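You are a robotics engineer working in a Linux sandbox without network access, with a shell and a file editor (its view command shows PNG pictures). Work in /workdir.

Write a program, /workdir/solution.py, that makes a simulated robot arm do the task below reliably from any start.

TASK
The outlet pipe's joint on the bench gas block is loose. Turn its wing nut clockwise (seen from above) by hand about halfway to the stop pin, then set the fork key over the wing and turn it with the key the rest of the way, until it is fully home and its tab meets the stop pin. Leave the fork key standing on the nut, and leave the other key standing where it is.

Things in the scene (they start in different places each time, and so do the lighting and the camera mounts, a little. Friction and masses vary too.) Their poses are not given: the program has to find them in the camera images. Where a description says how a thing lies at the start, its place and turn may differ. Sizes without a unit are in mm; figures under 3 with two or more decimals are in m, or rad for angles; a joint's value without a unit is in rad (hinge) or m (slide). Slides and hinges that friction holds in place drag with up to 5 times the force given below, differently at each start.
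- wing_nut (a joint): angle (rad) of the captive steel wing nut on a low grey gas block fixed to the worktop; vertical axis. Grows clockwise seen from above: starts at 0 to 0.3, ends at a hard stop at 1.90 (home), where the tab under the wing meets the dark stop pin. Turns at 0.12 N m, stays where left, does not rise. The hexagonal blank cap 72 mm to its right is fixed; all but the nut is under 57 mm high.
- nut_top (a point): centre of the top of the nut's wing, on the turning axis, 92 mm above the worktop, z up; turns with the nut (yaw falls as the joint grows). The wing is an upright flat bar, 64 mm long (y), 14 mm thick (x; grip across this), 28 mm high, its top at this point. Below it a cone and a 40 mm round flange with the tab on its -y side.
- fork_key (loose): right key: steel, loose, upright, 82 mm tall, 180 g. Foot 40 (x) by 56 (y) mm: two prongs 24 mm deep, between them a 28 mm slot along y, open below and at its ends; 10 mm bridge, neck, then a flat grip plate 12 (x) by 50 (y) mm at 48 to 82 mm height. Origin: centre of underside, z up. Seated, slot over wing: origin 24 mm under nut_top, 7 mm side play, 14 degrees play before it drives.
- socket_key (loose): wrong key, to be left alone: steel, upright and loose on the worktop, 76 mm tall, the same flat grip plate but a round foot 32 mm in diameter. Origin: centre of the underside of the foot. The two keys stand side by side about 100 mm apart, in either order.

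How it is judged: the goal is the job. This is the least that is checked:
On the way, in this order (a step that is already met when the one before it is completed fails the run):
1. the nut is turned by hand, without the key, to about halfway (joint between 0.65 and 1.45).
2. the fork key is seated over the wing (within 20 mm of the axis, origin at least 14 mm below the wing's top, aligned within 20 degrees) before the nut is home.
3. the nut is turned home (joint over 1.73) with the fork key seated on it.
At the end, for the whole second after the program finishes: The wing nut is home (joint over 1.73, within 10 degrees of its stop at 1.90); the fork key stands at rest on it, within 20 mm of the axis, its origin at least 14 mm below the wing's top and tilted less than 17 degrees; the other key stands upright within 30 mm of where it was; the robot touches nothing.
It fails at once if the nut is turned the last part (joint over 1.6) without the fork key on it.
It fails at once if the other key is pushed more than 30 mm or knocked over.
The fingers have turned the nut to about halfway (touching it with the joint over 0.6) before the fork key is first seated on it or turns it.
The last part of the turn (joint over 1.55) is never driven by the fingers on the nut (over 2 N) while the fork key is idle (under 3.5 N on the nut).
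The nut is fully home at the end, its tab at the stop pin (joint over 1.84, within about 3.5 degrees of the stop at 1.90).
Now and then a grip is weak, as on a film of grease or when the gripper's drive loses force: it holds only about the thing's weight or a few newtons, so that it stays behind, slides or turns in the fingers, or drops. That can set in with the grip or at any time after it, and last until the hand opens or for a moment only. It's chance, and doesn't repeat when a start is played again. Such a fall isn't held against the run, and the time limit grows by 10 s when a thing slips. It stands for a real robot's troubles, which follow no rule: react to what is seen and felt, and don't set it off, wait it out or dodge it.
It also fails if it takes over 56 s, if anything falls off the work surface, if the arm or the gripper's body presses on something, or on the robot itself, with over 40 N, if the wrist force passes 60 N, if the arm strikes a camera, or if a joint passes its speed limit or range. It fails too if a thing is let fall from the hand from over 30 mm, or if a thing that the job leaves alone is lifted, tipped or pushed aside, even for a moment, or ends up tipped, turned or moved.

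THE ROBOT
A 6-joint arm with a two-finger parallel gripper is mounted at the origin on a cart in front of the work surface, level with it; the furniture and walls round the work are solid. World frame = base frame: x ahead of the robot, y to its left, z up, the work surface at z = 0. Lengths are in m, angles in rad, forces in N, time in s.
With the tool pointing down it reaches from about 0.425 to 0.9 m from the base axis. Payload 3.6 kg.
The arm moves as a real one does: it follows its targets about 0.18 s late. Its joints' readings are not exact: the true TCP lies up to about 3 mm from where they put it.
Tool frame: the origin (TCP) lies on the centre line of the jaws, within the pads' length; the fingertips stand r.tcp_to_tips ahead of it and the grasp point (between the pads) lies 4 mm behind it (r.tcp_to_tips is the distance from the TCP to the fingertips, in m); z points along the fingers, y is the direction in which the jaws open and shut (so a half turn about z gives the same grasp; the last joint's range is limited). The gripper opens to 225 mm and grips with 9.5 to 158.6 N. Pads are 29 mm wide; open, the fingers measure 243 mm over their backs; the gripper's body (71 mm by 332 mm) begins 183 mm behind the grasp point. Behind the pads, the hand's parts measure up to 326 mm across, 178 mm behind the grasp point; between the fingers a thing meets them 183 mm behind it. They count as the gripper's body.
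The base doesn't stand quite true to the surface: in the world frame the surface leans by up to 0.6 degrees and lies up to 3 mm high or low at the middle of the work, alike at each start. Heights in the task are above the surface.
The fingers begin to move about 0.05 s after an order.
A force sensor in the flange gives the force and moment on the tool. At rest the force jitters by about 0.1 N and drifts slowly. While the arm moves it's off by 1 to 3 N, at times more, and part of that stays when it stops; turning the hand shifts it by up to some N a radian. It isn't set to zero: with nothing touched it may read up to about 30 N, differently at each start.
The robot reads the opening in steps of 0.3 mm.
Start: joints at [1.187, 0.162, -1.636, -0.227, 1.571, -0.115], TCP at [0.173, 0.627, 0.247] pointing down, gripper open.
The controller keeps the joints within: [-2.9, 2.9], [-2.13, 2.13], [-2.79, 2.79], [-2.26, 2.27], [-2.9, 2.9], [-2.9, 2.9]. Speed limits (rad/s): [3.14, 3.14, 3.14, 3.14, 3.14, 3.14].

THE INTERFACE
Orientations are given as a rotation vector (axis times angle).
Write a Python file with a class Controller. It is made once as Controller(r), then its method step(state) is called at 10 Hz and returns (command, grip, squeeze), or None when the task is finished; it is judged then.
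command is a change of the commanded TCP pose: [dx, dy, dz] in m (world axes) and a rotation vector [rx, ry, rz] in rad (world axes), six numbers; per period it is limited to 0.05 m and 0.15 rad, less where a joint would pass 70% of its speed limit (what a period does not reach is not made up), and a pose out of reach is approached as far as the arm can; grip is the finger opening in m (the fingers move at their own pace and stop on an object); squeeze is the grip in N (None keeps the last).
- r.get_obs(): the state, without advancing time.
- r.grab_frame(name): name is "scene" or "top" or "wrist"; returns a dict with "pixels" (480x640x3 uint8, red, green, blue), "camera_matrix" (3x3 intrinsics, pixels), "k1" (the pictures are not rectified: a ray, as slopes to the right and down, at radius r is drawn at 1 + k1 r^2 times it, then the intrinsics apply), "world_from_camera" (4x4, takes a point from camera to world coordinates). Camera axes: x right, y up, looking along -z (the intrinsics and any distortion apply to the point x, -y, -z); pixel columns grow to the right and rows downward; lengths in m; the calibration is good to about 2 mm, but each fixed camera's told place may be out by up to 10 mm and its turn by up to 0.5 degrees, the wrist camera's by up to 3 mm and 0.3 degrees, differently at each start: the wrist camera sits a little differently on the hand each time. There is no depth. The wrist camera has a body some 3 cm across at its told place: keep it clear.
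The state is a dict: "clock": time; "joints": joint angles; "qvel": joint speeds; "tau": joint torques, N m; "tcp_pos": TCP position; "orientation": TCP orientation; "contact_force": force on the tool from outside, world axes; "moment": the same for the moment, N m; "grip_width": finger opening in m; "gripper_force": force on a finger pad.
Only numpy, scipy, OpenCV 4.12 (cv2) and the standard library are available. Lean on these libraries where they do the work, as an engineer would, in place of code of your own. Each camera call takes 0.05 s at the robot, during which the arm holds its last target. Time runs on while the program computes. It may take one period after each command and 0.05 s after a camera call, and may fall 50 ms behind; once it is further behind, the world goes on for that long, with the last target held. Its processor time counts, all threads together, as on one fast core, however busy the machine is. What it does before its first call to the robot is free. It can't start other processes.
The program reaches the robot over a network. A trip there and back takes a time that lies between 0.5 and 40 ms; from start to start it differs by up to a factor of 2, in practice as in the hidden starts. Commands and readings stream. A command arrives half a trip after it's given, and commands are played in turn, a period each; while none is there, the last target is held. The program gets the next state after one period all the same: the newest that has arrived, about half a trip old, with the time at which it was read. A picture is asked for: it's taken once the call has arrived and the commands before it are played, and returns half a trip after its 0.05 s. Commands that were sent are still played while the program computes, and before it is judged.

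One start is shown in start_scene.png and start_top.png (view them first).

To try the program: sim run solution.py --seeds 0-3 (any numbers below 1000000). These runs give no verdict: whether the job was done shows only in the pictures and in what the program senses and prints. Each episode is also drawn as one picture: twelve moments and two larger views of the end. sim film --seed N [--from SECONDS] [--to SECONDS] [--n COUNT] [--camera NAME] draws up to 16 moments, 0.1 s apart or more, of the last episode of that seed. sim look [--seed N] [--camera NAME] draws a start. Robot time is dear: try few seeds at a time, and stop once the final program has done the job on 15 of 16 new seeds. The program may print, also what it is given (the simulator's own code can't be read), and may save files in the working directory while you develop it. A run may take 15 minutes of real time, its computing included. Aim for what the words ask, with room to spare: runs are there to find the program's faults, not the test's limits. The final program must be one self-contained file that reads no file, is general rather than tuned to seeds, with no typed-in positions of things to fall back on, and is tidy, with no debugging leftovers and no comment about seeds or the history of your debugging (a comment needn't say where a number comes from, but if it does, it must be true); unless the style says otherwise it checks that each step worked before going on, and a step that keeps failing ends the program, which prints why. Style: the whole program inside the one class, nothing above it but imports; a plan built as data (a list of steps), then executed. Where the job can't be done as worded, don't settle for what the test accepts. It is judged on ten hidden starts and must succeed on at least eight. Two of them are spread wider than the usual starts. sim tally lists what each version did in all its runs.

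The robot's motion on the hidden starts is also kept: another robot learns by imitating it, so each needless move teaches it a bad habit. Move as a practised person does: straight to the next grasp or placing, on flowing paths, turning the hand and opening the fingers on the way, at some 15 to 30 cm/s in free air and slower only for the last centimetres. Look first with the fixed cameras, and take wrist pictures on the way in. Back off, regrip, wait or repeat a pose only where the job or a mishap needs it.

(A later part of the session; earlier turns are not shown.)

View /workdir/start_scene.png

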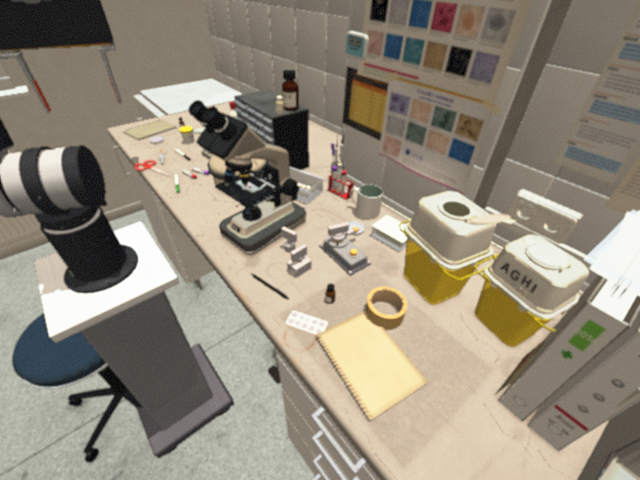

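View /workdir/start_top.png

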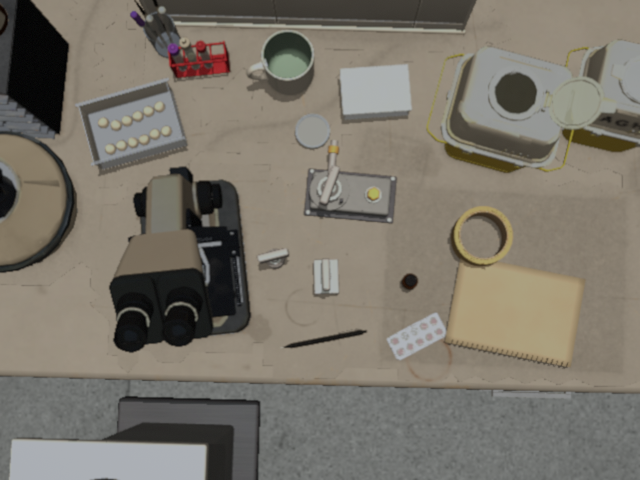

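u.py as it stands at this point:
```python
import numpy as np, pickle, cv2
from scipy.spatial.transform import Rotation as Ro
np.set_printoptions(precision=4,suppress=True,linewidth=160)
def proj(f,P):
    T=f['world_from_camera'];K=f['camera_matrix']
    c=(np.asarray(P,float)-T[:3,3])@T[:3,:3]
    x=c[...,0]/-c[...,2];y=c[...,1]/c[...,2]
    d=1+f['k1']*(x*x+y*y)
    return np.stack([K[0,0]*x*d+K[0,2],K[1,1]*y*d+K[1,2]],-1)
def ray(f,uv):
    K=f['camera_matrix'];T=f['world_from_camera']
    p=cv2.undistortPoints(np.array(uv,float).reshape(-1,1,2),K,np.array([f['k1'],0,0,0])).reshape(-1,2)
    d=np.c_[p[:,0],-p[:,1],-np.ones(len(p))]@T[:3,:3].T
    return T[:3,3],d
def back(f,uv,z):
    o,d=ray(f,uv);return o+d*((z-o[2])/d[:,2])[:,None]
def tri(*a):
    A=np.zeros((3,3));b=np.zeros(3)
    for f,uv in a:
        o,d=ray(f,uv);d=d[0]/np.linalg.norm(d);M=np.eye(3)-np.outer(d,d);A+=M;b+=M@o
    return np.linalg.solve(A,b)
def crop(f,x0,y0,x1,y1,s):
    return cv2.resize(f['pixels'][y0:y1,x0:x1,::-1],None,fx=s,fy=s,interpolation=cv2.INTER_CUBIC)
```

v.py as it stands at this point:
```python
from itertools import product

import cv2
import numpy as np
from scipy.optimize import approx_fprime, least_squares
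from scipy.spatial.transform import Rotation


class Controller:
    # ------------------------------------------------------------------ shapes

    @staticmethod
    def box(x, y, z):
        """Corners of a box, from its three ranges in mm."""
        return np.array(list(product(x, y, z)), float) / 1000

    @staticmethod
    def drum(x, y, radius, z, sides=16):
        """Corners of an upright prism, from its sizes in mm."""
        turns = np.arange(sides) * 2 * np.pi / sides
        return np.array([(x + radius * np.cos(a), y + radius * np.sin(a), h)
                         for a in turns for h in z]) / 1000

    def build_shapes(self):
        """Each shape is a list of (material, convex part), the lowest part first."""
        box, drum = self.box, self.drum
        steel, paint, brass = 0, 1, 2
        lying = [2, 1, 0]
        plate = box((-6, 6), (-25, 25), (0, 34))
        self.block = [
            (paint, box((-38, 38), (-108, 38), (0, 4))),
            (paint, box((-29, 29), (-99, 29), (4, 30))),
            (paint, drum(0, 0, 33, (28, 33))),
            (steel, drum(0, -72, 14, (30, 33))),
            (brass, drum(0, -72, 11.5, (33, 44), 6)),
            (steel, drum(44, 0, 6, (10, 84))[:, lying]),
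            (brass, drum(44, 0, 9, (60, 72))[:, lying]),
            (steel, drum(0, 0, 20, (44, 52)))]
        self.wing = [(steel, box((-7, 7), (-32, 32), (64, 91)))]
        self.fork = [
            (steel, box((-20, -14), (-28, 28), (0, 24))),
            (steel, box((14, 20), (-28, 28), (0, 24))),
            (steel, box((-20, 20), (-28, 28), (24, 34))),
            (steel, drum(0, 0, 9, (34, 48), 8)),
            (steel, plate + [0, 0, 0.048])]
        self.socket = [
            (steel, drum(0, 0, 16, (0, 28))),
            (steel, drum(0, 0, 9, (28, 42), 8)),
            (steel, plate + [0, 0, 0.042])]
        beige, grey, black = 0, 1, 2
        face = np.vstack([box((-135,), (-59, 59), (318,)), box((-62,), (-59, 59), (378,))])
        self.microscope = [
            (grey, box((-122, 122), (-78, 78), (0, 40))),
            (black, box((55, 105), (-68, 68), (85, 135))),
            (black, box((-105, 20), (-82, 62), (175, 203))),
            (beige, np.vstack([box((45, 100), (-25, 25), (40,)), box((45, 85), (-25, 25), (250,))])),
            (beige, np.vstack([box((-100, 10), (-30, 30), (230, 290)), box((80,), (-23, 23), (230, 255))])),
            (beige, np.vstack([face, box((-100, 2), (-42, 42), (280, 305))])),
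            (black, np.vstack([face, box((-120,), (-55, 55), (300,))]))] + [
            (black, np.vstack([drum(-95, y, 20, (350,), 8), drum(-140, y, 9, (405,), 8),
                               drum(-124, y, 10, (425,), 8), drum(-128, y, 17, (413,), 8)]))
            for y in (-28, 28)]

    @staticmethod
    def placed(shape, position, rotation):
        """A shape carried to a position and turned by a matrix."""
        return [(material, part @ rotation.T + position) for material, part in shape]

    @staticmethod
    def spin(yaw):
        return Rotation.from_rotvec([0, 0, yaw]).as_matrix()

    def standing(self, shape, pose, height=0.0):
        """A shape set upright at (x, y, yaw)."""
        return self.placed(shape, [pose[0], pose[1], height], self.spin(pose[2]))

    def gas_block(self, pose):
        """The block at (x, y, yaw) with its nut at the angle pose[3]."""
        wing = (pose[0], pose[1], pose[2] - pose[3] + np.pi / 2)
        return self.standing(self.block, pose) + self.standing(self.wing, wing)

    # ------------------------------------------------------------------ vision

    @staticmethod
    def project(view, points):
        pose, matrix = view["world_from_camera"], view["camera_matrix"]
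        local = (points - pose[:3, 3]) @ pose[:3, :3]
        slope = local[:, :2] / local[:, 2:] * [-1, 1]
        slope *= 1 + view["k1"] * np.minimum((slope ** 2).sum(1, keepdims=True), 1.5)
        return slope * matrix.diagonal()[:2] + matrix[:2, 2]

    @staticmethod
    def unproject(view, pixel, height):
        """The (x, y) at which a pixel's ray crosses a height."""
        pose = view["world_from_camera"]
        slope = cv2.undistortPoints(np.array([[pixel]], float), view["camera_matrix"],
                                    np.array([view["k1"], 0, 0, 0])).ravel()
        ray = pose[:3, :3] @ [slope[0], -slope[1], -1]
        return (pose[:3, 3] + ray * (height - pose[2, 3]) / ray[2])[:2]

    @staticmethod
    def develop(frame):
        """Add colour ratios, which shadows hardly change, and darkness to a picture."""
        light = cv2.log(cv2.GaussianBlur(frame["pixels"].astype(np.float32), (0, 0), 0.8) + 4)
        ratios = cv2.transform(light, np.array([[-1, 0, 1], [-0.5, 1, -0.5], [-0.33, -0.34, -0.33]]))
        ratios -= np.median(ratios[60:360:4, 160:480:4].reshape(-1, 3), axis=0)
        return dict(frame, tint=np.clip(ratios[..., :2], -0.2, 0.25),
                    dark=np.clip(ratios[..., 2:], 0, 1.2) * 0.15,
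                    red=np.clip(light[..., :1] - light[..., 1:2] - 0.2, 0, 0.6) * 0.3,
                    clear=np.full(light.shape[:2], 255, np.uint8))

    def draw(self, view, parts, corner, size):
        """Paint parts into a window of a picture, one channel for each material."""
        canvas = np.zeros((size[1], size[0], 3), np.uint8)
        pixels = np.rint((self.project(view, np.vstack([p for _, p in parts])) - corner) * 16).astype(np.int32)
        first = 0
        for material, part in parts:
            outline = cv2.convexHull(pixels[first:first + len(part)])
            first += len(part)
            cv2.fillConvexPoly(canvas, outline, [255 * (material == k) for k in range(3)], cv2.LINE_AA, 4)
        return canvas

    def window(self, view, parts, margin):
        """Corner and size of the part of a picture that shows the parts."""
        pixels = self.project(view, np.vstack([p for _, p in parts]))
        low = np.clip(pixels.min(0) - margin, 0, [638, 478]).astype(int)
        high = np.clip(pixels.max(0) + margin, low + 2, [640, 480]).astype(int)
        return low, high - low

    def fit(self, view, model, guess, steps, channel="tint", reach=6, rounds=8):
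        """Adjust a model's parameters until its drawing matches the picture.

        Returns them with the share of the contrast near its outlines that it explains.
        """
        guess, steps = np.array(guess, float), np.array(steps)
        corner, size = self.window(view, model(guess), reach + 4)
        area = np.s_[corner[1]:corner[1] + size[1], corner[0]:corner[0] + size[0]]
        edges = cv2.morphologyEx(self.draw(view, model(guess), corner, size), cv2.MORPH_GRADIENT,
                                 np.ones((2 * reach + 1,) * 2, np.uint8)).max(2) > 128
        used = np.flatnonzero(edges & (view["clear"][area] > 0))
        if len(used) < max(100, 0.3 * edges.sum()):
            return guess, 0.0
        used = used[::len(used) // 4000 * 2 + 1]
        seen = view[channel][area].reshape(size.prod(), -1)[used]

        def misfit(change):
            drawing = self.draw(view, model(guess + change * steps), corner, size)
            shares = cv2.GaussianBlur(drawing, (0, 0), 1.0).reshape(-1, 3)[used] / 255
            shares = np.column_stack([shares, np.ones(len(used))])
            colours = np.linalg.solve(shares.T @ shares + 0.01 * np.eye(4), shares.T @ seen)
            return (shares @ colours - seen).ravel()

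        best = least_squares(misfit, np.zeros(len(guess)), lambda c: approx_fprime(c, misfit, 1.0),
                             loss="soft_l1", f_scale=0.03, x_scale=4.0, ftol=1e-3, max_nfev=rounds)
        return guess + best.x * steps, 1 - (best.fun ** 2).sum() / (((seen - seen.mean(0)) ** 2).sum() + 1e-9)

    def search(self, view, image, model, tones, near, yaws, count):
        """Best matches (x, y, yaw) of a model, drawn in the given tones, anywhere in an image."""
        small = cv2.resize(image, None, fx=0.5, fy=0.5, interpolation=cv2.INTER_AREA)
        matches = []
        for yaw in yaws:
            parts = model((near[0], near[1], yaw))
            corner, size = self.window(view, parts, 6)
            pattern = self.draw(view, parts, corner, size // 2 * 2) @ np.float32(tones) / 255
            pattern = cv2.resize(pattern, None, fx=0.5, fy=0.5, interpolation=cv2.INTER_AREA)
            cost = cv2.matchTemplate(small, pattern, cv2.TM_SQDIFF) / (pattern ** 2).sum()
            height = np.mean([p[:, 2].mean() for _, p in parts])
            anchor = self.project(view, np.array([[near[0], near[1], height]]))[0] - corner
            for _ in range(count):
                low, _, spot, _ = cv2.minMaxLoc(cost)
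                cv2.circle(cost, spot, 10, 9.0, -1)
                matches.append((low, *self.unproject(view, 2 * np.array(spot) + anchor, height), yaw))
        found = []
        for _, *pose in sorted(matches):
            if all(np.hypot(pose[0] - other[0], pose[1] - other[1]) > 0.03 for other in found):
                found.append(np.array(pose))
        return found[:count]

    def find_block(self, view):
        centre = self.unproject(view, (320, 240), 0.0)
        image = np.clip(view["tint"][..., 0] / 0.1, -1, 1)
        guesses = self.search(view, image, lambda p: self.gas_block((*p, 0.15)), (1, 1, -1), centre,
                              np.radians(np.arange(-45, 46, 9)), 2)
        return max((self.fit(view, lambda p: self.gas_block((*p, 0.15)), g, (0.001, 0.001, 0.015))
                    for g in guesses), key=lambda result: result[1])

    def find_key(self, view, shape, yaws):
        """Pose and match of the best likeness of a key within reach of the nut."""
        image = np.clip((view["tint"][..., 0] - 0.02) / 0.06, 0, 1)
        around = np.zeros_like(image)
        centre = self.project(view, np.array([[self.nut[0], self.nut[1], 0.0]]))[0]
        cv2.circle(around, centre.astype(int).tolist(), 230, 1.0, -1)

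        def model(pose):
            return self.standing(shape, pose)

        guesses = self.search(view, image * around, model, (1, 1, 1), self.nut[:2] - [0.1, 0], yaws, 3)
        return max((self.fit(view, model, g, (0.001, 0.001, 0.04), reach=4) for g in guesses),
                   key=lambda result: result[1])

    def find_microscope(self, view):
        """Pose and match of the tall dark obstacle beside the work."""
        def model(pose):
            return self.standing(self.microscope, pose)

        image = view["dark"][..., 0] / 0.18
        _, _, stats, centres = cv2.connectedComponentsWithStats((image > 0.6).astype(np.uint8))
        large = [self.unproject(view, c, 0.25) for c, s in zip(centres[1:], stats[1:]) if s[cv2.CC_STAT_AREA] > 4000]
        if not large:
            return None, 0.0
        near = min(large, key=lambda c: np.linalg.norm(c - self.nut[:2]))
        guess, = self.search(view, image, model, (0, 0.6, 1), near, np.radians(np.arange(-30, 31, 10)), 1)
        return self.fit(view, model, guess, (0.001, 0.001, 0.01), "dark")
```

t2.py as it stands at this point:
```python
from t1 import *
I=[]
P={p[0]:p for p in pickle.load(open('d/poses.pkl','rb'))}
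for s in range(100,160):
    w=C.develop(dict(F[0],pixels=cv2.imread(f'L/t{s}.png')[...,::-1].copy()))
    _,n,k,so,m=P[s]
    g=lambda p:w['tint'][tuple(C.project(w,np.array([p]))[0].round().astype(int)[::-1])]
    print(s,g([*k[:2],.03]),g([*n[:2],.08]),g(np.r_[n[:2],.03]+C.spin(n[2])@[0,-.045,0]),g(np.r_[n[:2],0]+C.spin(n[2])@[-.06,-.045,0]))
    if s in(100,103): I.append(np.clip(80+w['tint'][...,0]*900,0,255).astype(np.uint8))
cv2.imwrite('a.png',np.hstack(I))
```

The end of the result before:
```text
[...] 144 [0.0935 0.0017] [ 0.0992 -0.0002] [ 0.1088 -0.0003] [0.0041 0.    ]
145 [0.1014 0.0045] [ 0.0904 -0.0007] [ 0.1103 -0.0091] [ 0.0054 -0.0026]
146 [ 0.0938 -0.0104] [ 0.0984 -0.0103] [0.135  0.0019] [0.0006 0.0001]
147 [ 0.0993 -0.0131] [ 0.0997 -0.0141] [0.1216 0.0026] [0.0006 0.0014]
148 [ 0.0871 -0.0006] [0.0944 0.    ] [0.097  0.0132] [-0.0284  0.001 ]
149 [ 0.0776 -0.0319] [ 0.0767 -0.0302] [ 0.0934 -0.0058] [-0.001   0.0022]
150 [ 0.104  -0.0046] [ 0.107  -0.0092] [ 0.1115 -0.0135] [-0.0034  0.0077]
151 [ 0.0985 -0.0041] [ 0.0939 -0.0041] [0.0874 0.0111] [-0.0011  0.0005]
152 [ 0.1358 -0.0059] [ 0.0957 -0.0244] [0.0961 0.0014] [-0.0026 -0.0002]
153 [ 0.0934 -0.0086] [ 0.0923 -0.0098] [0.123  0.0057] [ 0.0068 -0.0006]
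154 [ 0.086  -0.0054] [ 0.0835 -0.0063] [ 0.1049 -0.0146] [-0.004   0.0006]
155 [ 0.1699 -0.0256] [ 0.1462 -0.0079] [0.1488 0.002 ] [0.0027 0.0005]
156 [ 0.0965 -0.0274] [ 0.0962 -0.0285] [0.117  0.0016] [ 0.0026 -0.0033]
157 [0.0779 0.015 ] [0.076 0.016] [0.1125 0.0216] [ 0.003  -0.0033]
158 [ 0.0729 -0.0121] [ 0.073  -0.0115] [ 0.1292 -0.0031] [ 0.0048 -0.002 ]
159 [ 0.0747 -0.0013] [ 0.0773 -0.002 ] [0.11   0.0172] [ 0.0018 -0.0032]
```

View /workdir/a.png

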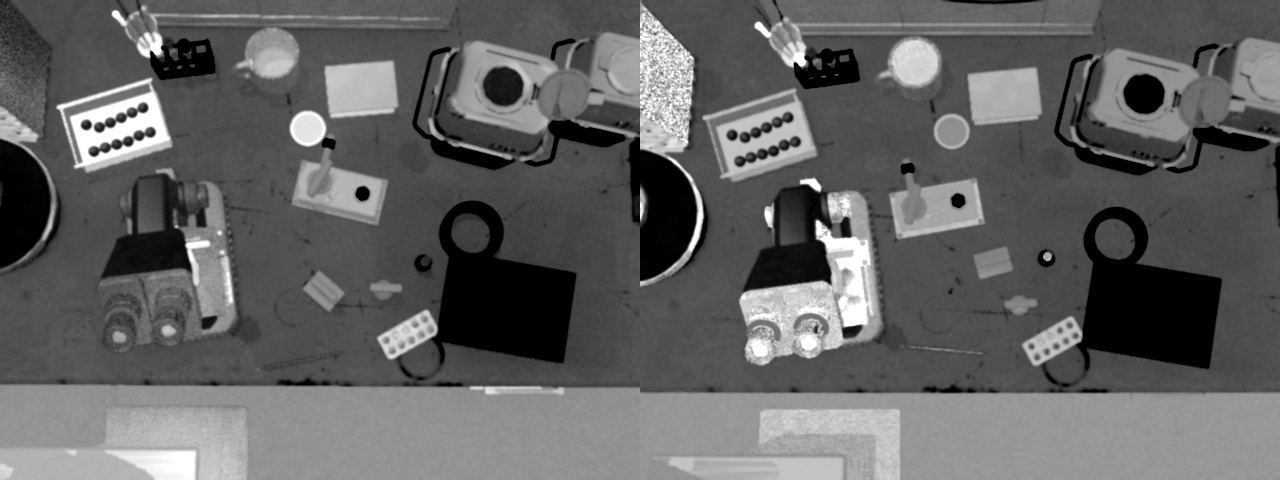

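```bash
cd /workdir; python - <<'E'
s=open('vis.txt').read()
a=s.index('    def find_key(');b=s.index('    def find_microscope')
s=s[:a]+'''    def steel_image(self, view):
        """How steel-like each pixel round the work is, with the known big things left out."""
        size = np.array([640, 480])
        nut = self.draw(view, self.standing(self.block[-1:], self.nut), 0, size)[..., 0] > 128
        level = max(np.median(view["tint"][..., 0][nut]), 0.04)
        image = np.clip((view["tint"][..., 0] / level - 0.2) / 0.5, 0, 1).astype(np.float32)
        known = self.gas_block(self.nut)
        if self.scope is not None:
            known += self.standing(self.microscope, self.scope)
        image[self.draw(view, known, 0, size).max(2) > 0] = 0.5
        return image

    def find_key(self, view, shape, yaws):
        """Pose and match of the best likeness of a key within reach of the nut."""
        def model(pose):
            return self.standing(shape, pose)

        guesses = self.search(view, self.steel_image(view), model, (1, 1, 1), self.nut[:2] - [0.1, 0], yaws, 6)
        fits = [self.fit(view, model, g, (0.001, 0.001, 0.04), reach=4)
                for g in guesses if np.linalg.norm(g[:2] - self.nut[:2]) < 0.35]
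        return max(fits, key=lambda result: result[1], default=(None, 0.0))

'''+s[b:]
open('vis.txt','w').write(s)
E
cat > top.txt <<'E'
    """Turns a wing nut halfway by hand, then home with the fork key.

    A hand pose is (x, y, z, yaw, lean): the jaw axis stays level, and the hand leans about it.
    """

    HALFWAY, HOME, PLAY = 1.0, 1.90, 0.24       # nut angles and the key's free play
    WING_TOP, WING, SEAT = 0.092, 0.014, 0.068  # wing height and thickness, seated key's height
    KEY_GRASP = 0.065                           # TCP height over the key's underside
    SPEED, TURN_RATE = 0.30, 1.3                # peak speeds in free air
    MARGIN = 0.006                              # clearance wanted beyond the obstacles' padding
    TRIES = 4

    def __init__(self, r):
        cv2.setNumThreads(1)
        self.r = r
        self.build_shapes()
        self.state = self.sent = self.pose = None
        self.opening, self.squeeze = 0.225, 25.0
        self.nut = self.key = self.other = self.scope = self.hold = None
        self.ground = 0.0
        self.camera_shift = None
        self.bias = np.zeros(6)
        # (name, action, step to go on from if the action reports a fault)
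        self.plan = [
            ("survey", self.survey, "survey"),
            ("reach the nut", self.reach_nut, "reach the nut"),
            ("turn by hand", self.turn_by_hand, "turn by hand"),
            ("reach the key", self.reach_key, "find the key"),
            ("grip the key", self.grip_key, "find the key"),
            ("seat the key", self.seat_key, "find the key"),
            ("turn home", self.turn_home, "turn home"),
            ("let go", self.let_go, "find the key"),
        ]
        self.program = self.execute()

    def step(self, state):
        self.state = state
        if self.sent is None:
            self.sent = (np.array(state["tcp_pos"]), Rotation.from_rotvec(state["orientation"]))
            self.pose = np.r_[self.sent[0], self.sent[1].as_euler("ZYX")[:2]]
        pose = next(self.program, None)
        if pose is None:
            return None
        self.pose = np.array(pose)
        position, rotation = self.pose[:3].copy(), self.attitude(self.pose)
        command = np.r_[position - self.sent[0], (rotation * self.sent[1].inv()).as_rotvec()]
        self.sent = (position, rotation)
        return command, self.opening, self.squeeze

    def execute(self):
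        """Run the plan. Each action yields hand poses and returns None or what went wrong."""
        names = [name for name, _, _ in self.plan]
        faults = dict.fromkeys(names, 0)
        index = 0
        while index < len(self.plan):
            name, action, resume = self.plan[index]
            self.name = name
            fault = yield from action()
            if fault is None:
                index += 1
                continue
            faults[name] += 1
            print(f"{self.state['clock']:.1f} s, {name}: {fault}")
            if faults[name] >= self.TRIES or resume not in names:
                print(f"Giving up: '{name}' keeps failing.")
                return
            index = names.index(resume)

E
cat > mot.txt <<'E'

    def wrist_view(self):
        """A wrist picture, with the hand's pose and opening at that time."""
        frame = self.r.grab_frame("wrist")
        state = self.r.get_obs()
        return dict(frame, opening=state["grip_width"], tcp=np.array(state["tcp_pos"]),
                    axes=Rotation.from_rotvec(state["orientation"]).as_matrix())

    def prepare(self, frame):
        """Develop a wrist picture, correct its camera's place by the pads, and mask the hand."""
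        if self.camera_shift is None:
            mount = np.eye(4)
            mount[:3, :3] = frame["axes"].T @ frame["world_from_camera"][:3, :3]
            mount[:3, 3] = frame["axes"].T @ (frame["world_from_camera"][:3, 3] - frame["tcp"])
            self.mount = mount
        view = self.develop(frame)
        on_hand = dict(view, world_from_camera=self.mount)
        inner = 500 * frame["opening"]
        if self.camera_shift is None:
            pads = [(0, self.box((-13, 13), (side * inner, side * (inner + 1)), (-98, 8))) for side in (-1, 1)]
            shift, match = self.fit(on_hand, lambda s: self.placed(pads, -s, np.eye(3)),
                                    np.zeros(3), (0.0005, 0.0005, 0.001), "red", reach=10)
            print('pads', shift, match)
            self.camera_shift = shift if match > 0.8 else np.zeros(3)
        fingers = [(0, self.box((-17, 17), (side * (inner - 1), side * (inner + 12)), (-190, 10)) - self.camera_shift)
                   for side in (-1, 1)]
        view["clear"][self.draw(on_hand, fingers, 0, (640, 480))[..., 0] > 0] = 0
        view["clear"][360:] = 0
        view["world_from_camera"] = frame["world_from_camera"].copy()
        view["world_from_camera"][:3, 3] += view["world_from_camera"][:3, :3] @ self.mount[:3, :3].T @ self.camera_shift
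        return view

    def see_nut(self, view):
        """Refine the nut from a wrist picture. What the top camera found shifts along with it."""
        def model(p):
            return self.placed(self.gas_block(p), [0, 0, p[4]], np.eye(3))

        pose = np.r_[self.nut, self.ground]
        if not self.nut_seen:
            pose[:2], _ = self.fit(view, lambda p: model(np.r_[p, pose[2:]]), pose[:2], (0.004, 0.004), reach=24)
        pose, match = self.fit(view, model, pose, (0.0008, 0.0008, 0.01, 0.05, 0.003))
        print('nut', self.state['clock'], pose, match)
        if match < 0.6:
            return
        for thing in (self.key, self.other, self.scope):
            if thing is not None:
                thing[:2] += pose[:2] - self.nut[:2]
        self.nut, self.nut_seen = pose[:4], True
        self.ground = np.clip(pose[4], -0.007, 0.007)

    def see_key(self, view):
        pose, match = self.fit(view, lambda p: self.standing(self.fork, p, self.ground), self.key,
                               (0.0008, 0.0008, 0.03), reach=10)
        print('key', self.state['clock'], self.key, pose, match)
        if match > 0.7:
            self.key, self.key_seen = pose, True

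    # ------------------------------------------------------------------ paths and clearance

    @staticmethod
    def attitude(poses):
        angles = np.array(poses, float)[..., [3, 4, 4]]
        angles[..., 2] = np.pi
        return Rotation.from_euler("ZYX", angles)

    @staticmethod
    def blend(start, strokes):
        """Poses, one a period, of overlapping smooth strokes (change, begin, duration)."""
        times = np.arange(1, np.ceil(10 * max(t + span for _, t, span in strokes)) + 1) / 10
        path = np.tile(start, (len(times), 1))
        for change, begin, span in strokes:
            u = np.clip((times - begin) / span, 0, 1)
            path += np.outer(u * u * (3 - 2 * u), change)
        return path

    def duration(self, change, least=0.5):
        return max(1.5 * np.linalg.norm(change[:3]) / self.SPEED,
                   1.5 * np.linalg.norm(change[3:] * [1, 2]) / self.TURN_RATE, least)

    def line(self, start, goal, least=0.5):
        return self.blend(start, [(goal - start, 0, self.duration(goal - start, least))])

    def hop(self, start, goal, height):
        """Up, across and down in one flowing move."""
        up = np.array([0, 0, max(height - start[2], 0), 0, 0])
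        down = np.array([0, 0, goal[2] - start[2] - up[2], 0, 0])
        across = goal - start - up - down
        rise, cross = self.duration(up, 0.7), self.duration(across, 0.7)
        leave = 0.5 * rise if up[2] > 0.01 else 0.0
        return self.blend(start, [(up, 0, rise), (across, leave, cross),
                                  (down, leave + cross - 0.3, self.duration(down, 1.1))])

    def swing(self, start, goal, height, overlap):
        """Round the base in an arc, over the bench's clutter, and down to the goal."""
        first, last = (np.r_[np.hypot(*p[:2]), np.arctan2(p[1], p[0]), p[2:]] for p in (start, goal))
        radius, change = 0.55, last - first
        span = max(1.4 * radius * abs(change[1]) / self.SPEED, 2.0)
        end = 0.3 + span
        path = self.blend(first, [([radius - first[0], 0, height - first[2], 0, 0], 0, 1.6),
                                  (change * [0, 1, 0, 1, 0], 0.3, span),
                                  ([last[0] - radius, 0, 0, 0, change[4]], end - 1.5, 1.7),
                                  ([0, 0, last[2] - height, 0, 0], end - overlap, 2.3)])
        path[:, :2] = path[:, :1] * np.column_stack([np.cos(path[:, 1]), np.sin(path[:, 1])])
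        return path

    @staticmethod
    def cloud(parts, padding, spacing):
        """Points (x, y, z, padding) spread through convex parts."""
        points = []
        for _, part in parts:
            first, second = np.triu_indices(len(part), 1)
            shares = np.linspace(0, 1, 13)[:, None, None]
            points.append((part[first] * shares + part[second] * (1 - shares)).reshape(-1, 3))
        points = np.vstack(points)
        outward = np.argsort(-np.linalg.norm(points - points.mean(0), axis=1))
        cells = np.ravel_multi_index(((points[outward] - points.min(0)) / spacing).astype(int).T, (99, 99, 99))
        points = points[outward][np.unique(cells, return_index=True)[1]]
        return np.column_stack([points, np.full(len(points), padding)])

    def obstacles(self):
        tall = [] if self.scope is None else [self.cloud(self.standing(self.microscope, self.scope), 0.014, 0.025)]
        return np.vstack(tall + [self.cloud(self.standing(self.socket, self.other), 0.002, 0.012)])

    def clearance(self, poses, opening, points):
        """For each pose, the gap between the robot and the points; negative if out of range."""
        axes = self.attitude(poses).as_matrix()
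        tcp, pointing = poses[:, :3], axes[:, :, 2]
        wrist = tcp - 0.38 * pointing
        radius = np.hypot(wrist[:, 0], wrist[:, 1])
        base = np.arctan2(wrist[:, 1], wrist[:, 0]) - np.arcsin(np.minimum(0.075 / radius, 1))
        side = np.column_stack([-np.sin(base), np.cos(base), 0 * base])
        forward = np.cross(pointing, side)
        forward /= np.linalg.norm(forward, axis=1, keepdims=True)
        knuckle = wrist - 0.241 * forward
        link = np.stack([forward, side, np.cross(forward, side)], axis=2)
        # (origin, axes, box centre, half sizes, rounding): fingers, body, camera, wrist, link, joint housing
        solids = [(tcp, axes, (0, 0, -0.09), (0.0145, opening / 2 + 0.009, 0.098), 0),
                  (tcp, axes, (0, 0, -0.245), (0.036, 0.166, 0.063), 0),
                  (tcp, axes, (0.04, 0.005, -0.286), (0.042, 0, 0), 0.022),
                  (tcp, axes, (0, 0, -0.38), (0, 0, 0.07), 0.04),
                  (knuckle, link, (0.12, 0, 0), (0.12, 0, 0), 0.04),
                  (knuckle, link, (0, -0.06, 0), (0.015, 0.055, 0.015), 0.04)]
        gap = np.full(len(poses), np.inf)
        for origin, frame, centre, half, rounding in solids:
            excess = np.abs((points[:, :3] - origin[:, None]) @ frame - centre) - half
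            x, y, z = np.moveaxis(excess, 2, 0)
            distance = np.sqrt(np.maximum(x, 0) ** 2 + np.maximum(y, 0) ** 2 + np.maximum(z, 0) ** 2)
            distance += np.minimum(np.maximum(np.maximum(x, y), z), 0)
            gap = np.minimum(gap, (distance - points[:, 3]).min(1) - rounding)
        last_joint = np.arctan2((np.cross(forward, axes[:, :, 0]) * pointing).sum(1), (forward * axes[:, :, 0]).sum(1))
        fold = knuckle[:, 0] * np.cos(base) + knuckle[:, 1] * np.sin(base) - 0.172
        return np.minimum.reduce([gap, fold, np.where(np.abs(last_joint) < 2.7, 1.0, -1.0)])

    def first_clear(self, options, paths, opening, points):
        """The first option whose paths keep the margin, or else the roomiest, with its gap."""
        best, room = None, -np.inf
        for option in options:
            gap = np.inf
            for path in paths(option):
                gap = min(gap, self.clearance(path[::-2], opening(option), points).min())
                if gap <= room:
                    break
            if gap > room:
                best, room = option, gap
            if room >= self.MARGIN:
                break
        return best, room

    def nut_grasp(self, angle, lean):
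        height = self.ground + self.WING_TOP - 0.011 + 0.012 * abs(np.sin(lean))
        return np.array([self.nut[0], self.nut[1], height, self.nut[2] - angle, lean])

    def key_grasp(self, hold):
        return np.array([self.key[0], self.key[1], self.ground + self.KEY_GRASP, self.key[2] + hold["grip"], hold["lean"]])

    def key_seat(self, hold, angle):
        return np.array([self.nut[0], self.nut[1], self.ground + self.SEAT + self.KEY_GRASP,
                         self.nut[2] - angle + hold["seat"], hold["lean"]])

    def choose_hold(self):
        """Choose the plainest way to take, carry and turn the key that keeps clear of everything."""
        points = self.obstacles()
        holds = []
        for quarter, lean in product(range(-5, 6), np.radians([0, 10, -10, 18, -18, 26, -26, 34, -34])):
            hold = dict(grip=quarter * np.pi / 2, lean=lean, width=0.012 if quarter % 2 else 0.050)
            if abs(self.key_grasp(hold)[3] + 0.7) < 2.9:
                holds.append(hold)
        wing = self.cloud(self.gas_block(self.nut)[-1:], 0.002, 0.012)
        options = []
        for width in (0.012, 0.050):
            alike = [hold for hold in holds if hold["width"] == width]
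            gaps = self.clearance(np.array([self.key_grasp(h) for h in alike]), width + 0.026, np.vstack([points, wing]))
            for (hold, gap), half, extra in product(zip(alike, gaps), (-1, 0, 1), (0, 0.05, 0.11)):
                hold = dict(hold, seat=half * np.pi + (width > 0.02) * np.pi / 2, extra=extra, gap=gap)
                take, seat = self.key_grasp(hold)[3], self.key_seat(hold, self.nut[3])[3]
                hold["cost"] = (0.3 * (abs(take - self.pose[3]) + abs(seat - take)) + 2 * abs(hold["lean"])
                                + 25 * width + 8 * extra + 300 * max(self.MARGIN - gap, 0))
                if -2.2 < seat < 2.1:
                    options.append(hold)

        def paths(hold):
            grasp, seat = self.key_grasp(hold), self.key_seat(hold, self.nut[3])
            yield self.line(seat, self.key_seat(hold, self.HOME + self.PLAY + 0.1))
            yield self.hop(self.pose, grasp, self.ground + 0.15 + hold["extra"])
            yield self.hop(grasp, seat, seat[2] + 0.05 + hold["extra"] / 2)

        options.sort(key=lambda hold: hold["cost"])
        return self.first_clear(options[:40], paths, lambda hold: hold["width"] + 0.026, points)

    # ------------------------------------------------------------------ moving and feeling

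    def glide(self, path, goal=None, looks=(), see=None, stop=None):
        """Follow a path while steering its end onto goal(), which pictures on the way refine.

        Returns True if stop() cut it short.
        """
        offset, frame = np.zeros(5), None
        for index, pose in enumerate(path):
            if stop and stop():
                return True
            if frame is not None:
                see(self.prepare(frame))
            frame = self.wrist_view() if index in looks else None
            if goal:
                offset += (goal() - path[-1] - offset) * max(0.35, 1 / (len(path) - index))
            yield pose + offset
        return False

    def measured(self):
        """The hand pose as the joints give it."""
        yaw, lean, _ = Rotation.from_rotvec(self.state["orientation"]).as_euler("ZYX")
        yaw = self.pose[3] + (yaw - self.pose[3] + np.pi) % (2 * np.pi) - np.pi
        return np.r_[self.state["tcp_pos"], yaw, lean]

    def settle(self, within=0.002):
        """Hold the target until the arm has caught up. Returns whether it has."""
        for _ in range(10):
            if np.linalg.norm(self.measured()[:3] - self.pose[:3]) < within:
                return True
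            yield self.pose
        return np.linalg.norm(self.measured()[:3] - self.pose[:3]) < 0.005

    def load(self):
        """Force and moment since the last tare, in world axes."""
        axes = Rotation.from_rotvec(self.state["orientation"])
        return np.r_[self.state["contact_force"], self.state["moment"]] - axes.apply(self.bias.reshape(2, 3)).ravel()

    def tare(self):
        axes = Rotation.from_rotvec(self.state["orientation"])
        self.bias = axes.inv().apply([self.state["contact_force"], self.state["moment"]]).ravel()

    def give(self):
        """A small shift of the hand that eases the force on it."""
        force = self.load()[:3]
        excess = np.sign(force) * np.maximum(np.abs(force) - 4.0, 0)
        return np.r_[np.clip(excess * 3e-5, -0.0008, 0.0008), 0, 0]

    def close(self, width, squeeze):
        """Shut the fingers on a thing. Returns whether they hold something of that width."""
        self.opening, self.squeeze = 0.0, squeeze
        for _ in range(12):
            before = self.state["grip_width"]
            yield self.pose + self.give()
            if self.state["gripper_force"] > 0.5 * squeeze and abs(self.state["grip_width"] - before) < 0.0007:
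                break
        return abs(self.state["grip_width"] - width) < 0.003

    def release(self, opening):
        self.opening = opening
        for _ in range(10):
            yield self.pose
            if self.state["grip_width"] > opening - 0.018:
                break

    # ------------------------------------------------------------------ steps

    def survey(self):
        view = self.develop(self.r.grab_frame("top"))
        yield self.pose
        pose, match = self.find_block(view)
        if match < 0.6:
            return "the gas block is not in the picture"
        self.nut, self.nut_seen = np.r_[pose, 0.15], False
        self.scope, _ = self.find_microscope(view)
        self.key, match = self.find_key(view, self.fork, np.arange(12) * np.pi / 12)
        self.other, other_match = self.find_key(view, self.socket, np.arange(8) * np.pi / 8)
        print('survey', self.nut, self.key, self.other, self.scope)
        if min(match, other_match) < 0.55 or np.linalg.norm(self.key[:2] - self.other[:2]) < 0.03:
            return "the two keys cannot be told apart"

    def reach_nut(self):
        def route(option, start=self.pose):
            lean, height, overlap = option
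            grasp = self.nut_grasp(self.nut[3], lean)
            if np.linalg.norm(grasp[:2] - start[:2]) < 0.1:
                return self.hop(start, grasp, 0.25)
            return self.swing(start, grasp, height, overlap)

        def paths(option):
            yield self.line(self.nut_grasp(-0.05, option[0]), self.nut_grasp(self.HALFWAY, option[0]))
            yield route(option)[-36:]

        options = [(lean, height, overlap) for lean in np.radians([0, 8, 14, 20, 26, 32])
                   for height, overlap in ((0.38, 1.1), (0.42, 0.7))]
        option, gap = self.first_clear(options, paths, lambda _: 0.05, self.obstacles())
        print('nut option', option, gap)
        if gap < -0.01:
            return "there is no room for the hand over the nut"
        self.opening, path = 0.05, route(option)
        looks = [np.flatnonzero(path[:, 2] > height)[-1] for height in (0.245 if len(path) < 35 else 0.32, 0.19)]
        self.tare()
        yield from self.glide(path, lambda: self.nut_grasp(self.nut[3], option[0]), looks, self.see_nut,
                              lambda: self.pose[2] < 0.15 and not self.nut_seen)
        if not self.nut_seen:
            return "the wrist camera does not see the nut"
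        if not (yield from self.settle()):
            return "the hand did not arrive"

    def turn_by_hand(self):
        self.tare()
        if not (yield from self.close(self.WING, 45.0)):
            yield from self.release(0.05)
            return "the fingers did not close on the wing"
        width = self.state["grip_width"]
        path = self.line(self.pose, self.nut_grasp(self.HALFWAY, self.pose[4]), 0.6)
        for yaw in np.r_[path[:, 3], path[-1, 3]]:
            if abs(self.state["grip_width"] - width) > 0.003:
                yield from self.release(0.05)
                yield from self.glide(self.line(self.pose, self.nut_grasp(self.nut[3], self.pose[4])))
                return "the wing slipped in the fingers"
            self.nut[3] = self.nut[2] - self.measured()[3]
            yield np.r_[self.pose[:3], yaw, self.pose[4]] + self.give()
        yield from self.release(0.04)
        self.nut[3] = self.nut[2] - self.measured()[3]
        print('turned', self.nut, self.measured())

    def reach_key(self):
        self.hold, gap = self.choose_hold()
        print('hold', self.hold, gap)
        if gap < -0.01:
            return "there is no room for the hand over the key"
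        self.opening, self.key_seen = self.hold["width"] + 0.026, False
        path = self.hop(self.pose, self.key_grasp(self.hold), self.ground + 0.15 + self.hold["extra"])
        looks = [len(path) - 12, len(path) - 8]
        yield from self.glide(path, lambda: self.key_grasp(self.hold), looks, self.see_key,
                              lambda: False)
        if not self.key_seen:
            return "the wrist camera does not see the key"
        if not (yield from self.settle()):
            return "the hand did not arrive"

    def grip_key(self):
        self.tare()
        if not (yield from self.close(self.hold["width"], 30.0)):
            return "the fingers did not close on the grip plate"

    def dropped(self):
        return self.state["grip_width"] < self.hold["width"] - 0.004

    def seat_key(self):
        seat = self.key_seat(self.hold, self.nut[3])
        path = self.hop(self.pose, seat + [0, 0, 0.006, 0, 0], seat[2] + 0.05 + self.hold["extra"] / 2)
        if (yield from self.glide(path, stop=self.dropped)):
            return "the key slipped from the fingers"
        self.tare()
        while self.load()[2] < 4.0:
            if self.pose[2] < seat[2] - 0.008:
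                return "the key did not meet the wing"
            yield self.pose - [0, 0, 0.0012, 0, 0]
        print('seated', self.measured() - seat)
        yield np.r_[self.pose[:2], self.measured()[2] + 0.0005, self.pose[3:]]

    def turn_home(self):
        self.squeeze = 45.0
        stop = self.key_seat(self.hold, self.HOME + self.PLAY)[3]
        drag, speed = [], 0.0
        while True:
            remaining = self.measured()[3] - stop
            torque = self.load()[5]
            if 0.15 < remaining < 0.6:
                drag.append(torque)
            if remaining < 0.15 and torque > np.median(drag) + 0.35:
                break
            if remaining < -0.2:
                return "the stop pin was not felt"
            speed = min(speed + 0.03, 0.09, max(0.3 * (self.pose[3] - stop), 0.015))
            yield self.pose - [0, 0, 0, speed, 0] + self.give()
        print('home', remaining, torque, np.median(drag))

    def let_go(self):
        ease = self.measured() + [0, 0, 0, 0.06, 0]
        ease[:3] = self.pose[:3]
        yield from self.glide(self.line(self.pose, ease, 0.2))
        yield from self.release(self.hold["width"] + 0.03)
        path = self.line(self.pose, self.pose + [0, 0, 0.07, 0, 0], 0.8)
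        yield from self.glide(path)
        self.prepare(self.wrist_view())
        yield self.pose
E
cat > wrap.txt <<'E'


import pickle as _pk, os as _os, time as _tm, hashlib as _hl
np.set_printoptions(precision=4, suppress=True, linewidth=200)
_Base = Controller
class _R:
    def __init__(s, r, c): s._r = r; s._c = c
    def __getattr__(s, n): return getattr(s._r, n)
    def grab_frame(s, n):
        f = s._r.grab_frame(n)
        s._c._fr.append(dict(f, name=n, st=s._r.get_obs(), step=s._c._name()))
        return f
class Controller(_Base):
    def __init__(s, r):
        s._fr = []; s._log = []; s._id = None
        super().__init__(_R(r, s))
    def _name(s):
        g = s.program.gi_yieldfrom
        return g.__name__ if g else '-'
    def step(s, st):
        t = _tm.process_time()
        try:
            out = super().step(st)
        except Exception:
            import traceback; print(traceback.format_exc()); out = None
        s._log.append(dict(st=st, pose=s.pose.copy(), name=s._name(), load=s.load(), meas=s.measured(), cpu=_tm.process_time() - t, op=s.opening))
        if out is None or st['clock'] > 54 and not s._id:
            s._id = '%04d' % (int(_tm.time() * 10) % 10000)
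            print('LOG', s._id)
            _pk.dump((s._log, s._fr), open(f'/workdir/d/r{s._id}.pkl', 'wb'))
        return out
E
cat > mk.sh <<'E'
cat head.txt top.txt vis.txt mot.txt > solution.py; cat solution.py wrap.txt > dev.py
E
sh mk.sh
cat > t3.py <<'E'
from u import *
import solution,time,builtins
L,F=pickle.load(open('d/e0.pkl','rb'))
class R:
    def grab_frame(s,n): return s.f
for s in range(100,160):
    r=R();r.f=dict(F[0],pixels=cv2.imread(f'L/t{s}.png')[...,::-1].copy())
    C=solution.Controller(r);C.state=L[0][0];C.pose=np.array([.1725,.626,.246,1.302,0])
    pr=[];solution.print=lambda *a:pr.append(a)
    t=time.process_time();g=C.survey()
    try:
        while 1: next(g)
    except StopIteration as e:
        if e.value: print(s,e.value);continue
    t1=time.process_time();next(C.reach_nut(),None);o=pr[-1];t2=time.process_time()
    C.nut[3]=1.;C.pose=C.nut_grasp(1.,o[1][0]);h,gap=C.choose_hold();t3=time.process_time()
    print(s,C.nut[:2],C.key,'nut',np.array(o[1]),round(o[2],3),'| w',h['width'],'lean',round(h['lean'],2),'yaw',round(C.key_grasp(h)[3],1),round(C.key_seat(h,1.)[3],1),'ex',h['extra'],'gap',round(h['gap'],3),round(gap,3),np.round([t1-t,t2-t1,t3-t2],2))
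E
OPENBLAS_NUM_THREADS=1 python t3.py
```

```text
100 [ 0.586  -0.3184] [ 0.4147 -0.3262  2.4264] nut [0.1396 0.38   1.1   ] 0.035 | w 0.012 lean 0.0 yaw -2.3 -1.2 ex 0 gap 0.01 0.01 [0.2  0.01 0.01]
101 [ 0.5835 -0.2623] [ 0.4678 -0.4358 -0.0406] nut [0.1396 0.38   1.1   ] 0.013 | w 0.012 lean 0.45 yaw -1.6 -1.0 ex 0 gap 0.148 0.016 [0.17 0.01 0.03]
102 [ 0.6422 -0.2963] [ 0.4913 -0.3964  2.2222] nut [0.1396 0.38   1.1   ] 0.049 | w 0.012 lean 0.17 yaw -2.5 -1.1 ex 0 gap 0.018 0.018 [0.18 0.01 0.01]
103 [ 0.5448 -0.247 ] [ 0.46   -0.3726  0.2774] nut [0.4538 0.38   1.1   ] 0.012 | w 0.012 lean 0.45 yaw -1.3 -0.8 ex 0 gap 0.035 0.022 [0.19 0.03 0.02]
104 [ 0.6526 -0.2898] [ 0.5051 -0.2971  0.4384] nut [0.   0.38 1.1 ] 0.008 | w 0.012 lean 0.59 yaw -1.1 -1.2 ex 0 gap 0.029 0.018 [0.19 0.01 0.03]
105 [ 0.625  -0.3033] [ 0.511  -0.3654  0.8658] nut [0.1396 0.38   1.1   ] 0.037 | w 0.012 lean 0.17 yaw -0.7 -1.0 ex 0 gap 0.016 0.016 [0.18 0.01 0.01]
106 [ 0.5612 -0.2756] [ 0.4344 -0.2449  0.1483] nut [0.2443 0.38   1.1   ] 0.013 | w 0.012 lean 0.31 yaw -1.4 -1.0 ex 0 gap 0.031 0.019 [0.19 0.02 0.02]
107 [ 0.5018 -0.27  ] [ 0.5139 -0.455  -0.0813] nut [0.5585 0.38   1.1   ] -0.006 | w 0.012 lean 0.45 yaw -1.7 -0.9 ex 0 gap 0.106 0.017 [0.19 0.03 0.03]
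108 [ 0.5974 -0.4121] [ 0.3376 -0.3171  2.5381] nut [0.   0.38 1.1 ] 0.032 | w 0.012 lean 0.0 yaw -2.2 -1.1 ex 0 gap 0.042 0.037 [0.17 0.01 0.01]
109 [ 0.5258 -0.3925] [ 0.4001 -0.2794  0.3129] nut [0.1396 0.38   1.1   ] 0.039 | w 0.012 lean 0.17 yaw -1.3 -1.1 ex 0 gap 0.011 0.011 [0.18 0.01 0.01]
110 [ 0.532  -0.3697] [ 0.4378 -0.2761  1.9208] nut [0.1396 0.38   1.1   ] 0.028 | w 0.05 lean 0.31 yaw -1.2 0.5 ex 0 gap 0.028 0.028 [0.15 0.01 0.01]
111 [ 0.6069 -0.3222] [ 0.4839 -0.4316  2.466 ] nut [0.1396 0.38   1.1   ] 0.03 | w 0.012 lean 0.0 yaw -2.2 -0.9 ex 0 gap 0.007 0.007 [0.16 0.01 0.01]
112 [ 0.5308 -0.3543] [ 0.3594 -0.3905  1.3754] nut [0.1396 0.38   1.1   ] 0.018 | w 0.012 lean 0.17 yaw -0.2 -1.2 ex 0 gap 0.014 0.01 [0.16 0.01 0.01]
113 [ 0.5874 -0.2814] [ 0.4438 -0.3336  1.8587] nut [0.2443 0.38   1.1   ] 0.017 | w 0.05 lean 0.31 yaw -1.3 0.6 ex 0 gap 0.049 0.017 [0.16 0.02 0.03]
114 [ 0.5285 -0.3806] [ 0.3426 -0.4704  0.4918] nut [0.1396 0.38   1.1   ] 0.017 | w 0.012 lean 0.0 yaw -1.1 -0.9 ex 0 gap 0.05 0.028 [0.17 0.01 0.01]
115 [ 0.5367 -0.3802] [ 0.4499 -0.4797  2.483 ] nut [0.1396 0.38   1.1   ] 0.021 | w 0.012 lean 0.0 yaw -2.2 -0.8 ex 0 gap 0.053 0.027 [0.17 0.01 0.01]
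116 [ 0.5322 -0.3516] [ 0.3216 -0.3146  0.9845] nut [0.1396 0.38   1.1   ] 0.019 | w 0.012 lean 0.17 yaw -0.6 -0.8 ex 0 gap 0.016 0.009 [0.18 0.01 0.01]
117 [ 0.5893 -0.4143] [ 0.408  -0.4363  2.4291] nut [0.   0.38 1.1 ] 0.03 | w 0.012 lean 0.0 yaw -2.3 -1.1 ex 0 gap 0.048 0.035 [0.15 0.01 0.01]
118 [ 0.5554 -0.3537] [ 0.4557 -0.2708  2.7478] nut [0.1396 0.38   1.1   ] 0.038 | w 0.012 lean 0.31 yaw -2.0 -1.2 ex 0 gap 0.031 0.031 [0.19 0.01 0.02]
119 [ 0.5574 -0.2809] [ 0.4439 -0.3707  1.6007] nut [0.1396 0.38   1.1   ] 0.009 | w 0.012 lean 0.45 yaw 0.0 -1.2 ex 0 gap 0.019 0.012 [0.19 0.01 0.04]
120 [ 0.5264 -0.2711] [ 0.3545 -0.3635  2.3136] nut [0.5585 0.38   1.1   ] 0.007 | w 0.012 lean 0.45 yaw -2.4 -0.9 ex 0 gap 0.051 0.023 [0.19 0.03 0.05]
121 [ 0.5667 -0.3109] [ 0.3737 -0.3186  0.3596] nut [0.1396 0.38   1.1   ] 0.017 | w 0.012 lean 0.0 yaw -1.2 -1.0 ex 0 gap 0.022 0.011 [0.18 0.01 0.02]
122 [ 0.5565 -0.2646] [ 0.3465 -0.2653  0.1838] nut [0.2443 0.38   1.1   ] 0.015 | w 0.012 lean 0.59 yaw -1.4 -1.1 ex 0 gap 0.041 0.009 [0.2  0.02 0.04]
123 [ 0.5895 -0.3625] [ 0.4541 -0.4548  0.8294] nut [0.1396 0.38   1.1   ] 0.049 | w 0.012 lean 0.0 yaw -0.7 -1.2 ex 0 gap 0.055 0.033 [0.17 0.01 0.01]
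124 [ 0.5229 -0.3713] [ 0.3581 -0.3601 -0.0595] nut [0.1396 0.38   1.1   ] 0.013 | w 0.012 lean 0.0 yaw -1.6 -0.9 ex 0 gap 0.022 0.021 [0.19 0.02 0.02]
125 [ 0.5937 -0.2885] [ 0.4771 -0.3652  1.9413] nut [0.1396 0.38   1.1   ] 0.013 | w 0.05 lean 0.17 yaw -1.2 0.4 ex 0 gap 0.025 0.016 [0.18 0.02 0.03]
126 [ 0.5886 -0.3599] [ 0.3762 -0.3001  2.9881] nut [0.   0.38 1.1 ] 0.01 | w 0.012 lean 0.0 yaw -1.7 -0.7 ex 0 gap 0.017 0.011 [0.18 0.01 0.02]
127 [ 0.491  -0.3768] [ 0.5422 -0.2608  2.3131] nut [0.2443 0.38   1.1   ] 0.01 | w 0.05 lean 0.17 yaw -0.8 0.8 ex 0 gap -0.008 -0.008 [0.16 0.01 0.1 ]
128 [ 0.5629 -0.3744] [ 0.3241 -0.2795  1.6481] nut [0.1396 0.38   1.1   ] 0.04 | w 0.05 lean 0.0 yaw -1.5 0.5 ex 0 gap 0.008 0.008 [0.15 0.01 0.02]
129 [ 0.5433 -0.2821] [ 0.4719 -0.4347  0.3867] nut [0.4538 0.38   1.1   ] 0.007 | w 0.012 lean 0.17 yaw -1.2 -0.8 ex 0 gap 0.085 0.011 [0.17 0.03 0.02]
130 [ 0.6441 -0.2465] [ 0.5261 -0.394   2.7068] nut [0.1396 0.38   1.1   ] 0.04 | w 0.012 lean 0.17 yaw -2.0 -1.0 ex 0 gap 0.045 0.01 [0.15 0.01 0.02]
131 [ 0.6202 -0.2909] [ 0.3966 -0.3599  0.0576] nut [0.1396 0.38   1.1   ] 0.026 | w 0.012 lean 0.59 yaw -1.5 -1.2 ex 0 gap 0.022 0.02 [0.19 0.02 0.04]
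132 [ 0.4786 -0.2596] [ 0.5534 -0.406   1.8194] nut [0.4538 0.38   1.1   ] -0.027 | w 0.012 lean 0.31 yaw 0.2 -0.8 ex 0 gap 0.056 0.021 [0.18 0.03 0.03]
133 [ 0.5274 -0.3896] [ 0.457  -0.3075  1.9379] nut [0.1396 0.38   1.1   ] 0.026 | w 0.05 lean 0.31 yaw -1.2 0.6 ex 0 gap 0.029 0.029 [0.16 0.01 0.02]
134 [ 0.5012 -0.4115] [ 0.3485 -0.4133  2.8775] nut [0.1396 0.38   1.1   ] 0.023 | w 0.012 lean 0.0 yaw -1.8 -0.9 ex 0 gap 0.049 0.035 [0.16 0.01 0.02]
135 [ 0.6317 -0.3228] [ 0.3916 -0.3749  0.5633] nut [0.1396 0.38   1.1   ] 0.024 | w 0.012 lean 0.0 yaw -1.0 -0.8 ex 0 gap 0.041 0.036 [0.17 0.01 0.01]
136 [ 0.588  -0.3679] [ 0.4583 -0.4655  2.6534] nut [0.   0.38 1.1 ] 0.009 | w 0.012 lean 0.0 yaw -2.1 -1.1 ex 0 gap 0.061 0.01 [0.18 0.01 0.01]
137 [ 0.628  -0.3022] [ 0.476  -0.3064  0.75  ] nut [0.1396 0.38   1.1   ] 0.031 | w 0.012 lean 0.31 yaw -0.8 -0.9 ex 0 gap 0.034 0.034 [0.17 0.01 0.01]
138 [ 0.5691 -0.2559] [ 0.477  -0.4199  2.7827] nut [0.3491 0.38   1.1   ] 0.014 | w 0.012 lean 0.31 yaw -1.9 -0.8 ex 0 gap 0.053 0.019 [0.18 0.02 0.03]
139 [ 0.5034 -0.3151] [ 0.3702 -0.2917  0.012 ] nut [0.2443 0.38   1.1   ] 0.01 | w 0.012 lean 0.45 yaw -1.6 -1.2 ex 0 gap 0.054 0.011 [0.18 0.02 0.02]
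140 [ 0.607  -0.2405] [ 0.437  -0.3945  1.8099] nut [0.1396 0.38   1.1   ] 0.025 | w 0.05 lean 0.0 yaw -1.3 0.4 ex 0 gap 0.029 0.022 [0.18 0.01 0.03]
141 [ 0.4756 -0.2714] [ 0.525  -0.4287  2.4102] nut [0.5585 0.38   1.1   ] 0.015 | w 0.012 lean 0.59 yaw -2.3 -1.2 ex 0 gap 0.098 0.025 [0.19 0.03 0.06]
142 [ 0.5331 -0.3295] [ 0.3515 -0.3021  2.8807] nut [0.1396 0.38   1.1   ] 0.007 | w 0.012 lean 0.0 yaw -1.8 -0.8 ex 0 gap 0.031 0.023 [0.18 0.01 0.02]
143 [ 0.5543 -0.3908] [ 0.3874 -0.3976  2.6815] nut [0.1396 0.38   1.1   ] 0.033 | w 0.012 lean 0.0 yaw -2.0 -0.9 ex 0 gap 0.042 0.032 [0.16 0.01 0.01]
144 [ 0.6279 -0.2649] [ 0.5193 -0.3442  0.005 ] nut [0.1396 0.38   1.1   ] 0.042 | w 0.012 lean 0.17 yaw -1.6 -1.2 ex 0 gap 0.02 0.007 [0.16 0.01 0.01]
145 [ 0.5466 -0.3656] [ 0.3952 -0.2901  2.4019] nut [0.1396 0.38   1.1   ] 0.028 | w 0.012 lean 0.0 yaw -2.3 -1.2 ex 0 gap 0.013 0.013 [0.17 0.01 0.01]
146 [ 0.6308 -0.2936] [ 0.4895 -0.4238  0.011 ] nut [0.1396 0.38   1.1   ] 0.049 | w 0.012 lean 0.0 yaw -1.6 -1.1 ex 0 gap 0.006 0.006 [0.17 0.01 0.01]
147 [ 0.5257 -0.3098] [ 0.3917 -0.3891  2.3101] nut [0.2443 0.38   1.1   ] 0.02 | w 0.012 lean 0.17 yaw -2.4 -1.0 ex 0 gap 0.042 0.026 [0.17 0.02 0.02]
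148 [ 0.5701 -0.2818] [ 0.5555 -0.4614  2.0221] nut [0.3491 0.38   1.1   ] 0.013 | w 0.012 lean 0.31 yaw 0.5 -0.9 ex 0 gap 0.043 0.007 [0.17 0.02 0.03]
149 [ 0.4858 -0.3335] [ 0.3479 -0.2981  0.4897] nut [0.3491 0.38   1.1   ] 0.011 | w 0.012 lean 0.0 yaw -1.1 -0.9 ex 0 gap 0.018 0.013 [0.17 0.02 0.01]
150 [ 0.582  -0.3931] [ 0.542  -0.2639  0.4927] nut [0.   0.38 1.1 ] 0.015 | w 0.012 lean 0.31 yaw -1.1 -1.1 ex 0 gap 0.037 0.017 [0.17 0.01 0.01]
151 [ 0.6136 -0.3785] [ 0.5154 -0.298   2.7402] nut [0.   0.38 1.1 ] 0.017 | w 0.012 lean 0.31 yaw -2.0 -0.9 ex 0 gap 0.022 0.022 [0.14 0.01 0.01]
152 [ 0.5798 -0.3794] [ 0.472  -0.2596  1.9176] nut [0.   0.38 1.1 ] 0.01 | w 0.05 lean 0.31 yaw -1.2 0.6 ex 0 gap 0.014 0.014 [0.17 0.01 0.01]
153 [ 0.6211 -0.2839] [ 0.5228 -0.3062  1.7429] nut [0.1396 0.38   1.1   ] 0.022 | w 0.05 lean 0.31 yaw -1.4 0.7 ex 0 gap 0.017 0.016 [0.17 0.01 0.01]
154 [ 0.565  -0.2999] [ 0.466  -0.3284 -0.0757] nut [0.1396 0.38   1.1   ] 0.014 | w 0.012 lean 0.31 yaw -1.6 -1.2 ex 0 gap 0.021 0.012 [0.16 0.01 0.02]
155 [ 0.5957 -0.2762] [ 0.4469 -0.437   2.6154] nut [0.1396 0.38   1.1   ] 0.013 | w 0.012 lean 0.17 yaw -2.1 -1.0 ex 0 gap 0.077 0.009 [0.17 0.01 0.02]
156 [ 0.4643 -0.3611] [ 0.3321 -0.3767  2.4361] nut [0.2443 0.38   1.1   ] 0.027 | w 0.012 lean 0.17 yaw -2.3 -1.2 ex 0 gap 0.093 0.019 [0.14 0.02 0.02]
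157 [ 0.5527 -0.3121] [ 0.3203 -0.2864  0.6644] nut [0.1396 0.38   1.1   ] 0.016 | w 0.012 lean 0.17 yaw -0.9 -1.2 ex 0 gap 0.014 0.008 [0.17 0.01 0.01]
158 [ 0.5851 -0.3054] [ 0.478  -0.3146  1.028 ] nut [0.1396 0.38   1.1   ] 0.022 | w 0.012 lean 0.31 yaw -0.5 -1.0 ex 0 gap 0.045 0.038 [0.17 0.01 0.01]
159 [ 0.6196 -0.3026] [ 0.4978 -0.356   1.9121] nut [0.1396 0.38   1.1   ] 0.048 | w 0.05 lean 0.17 yaw -1.2 0.5 ex 0 gap 0.013 0.013 [0.17 0.01 0.02]
```

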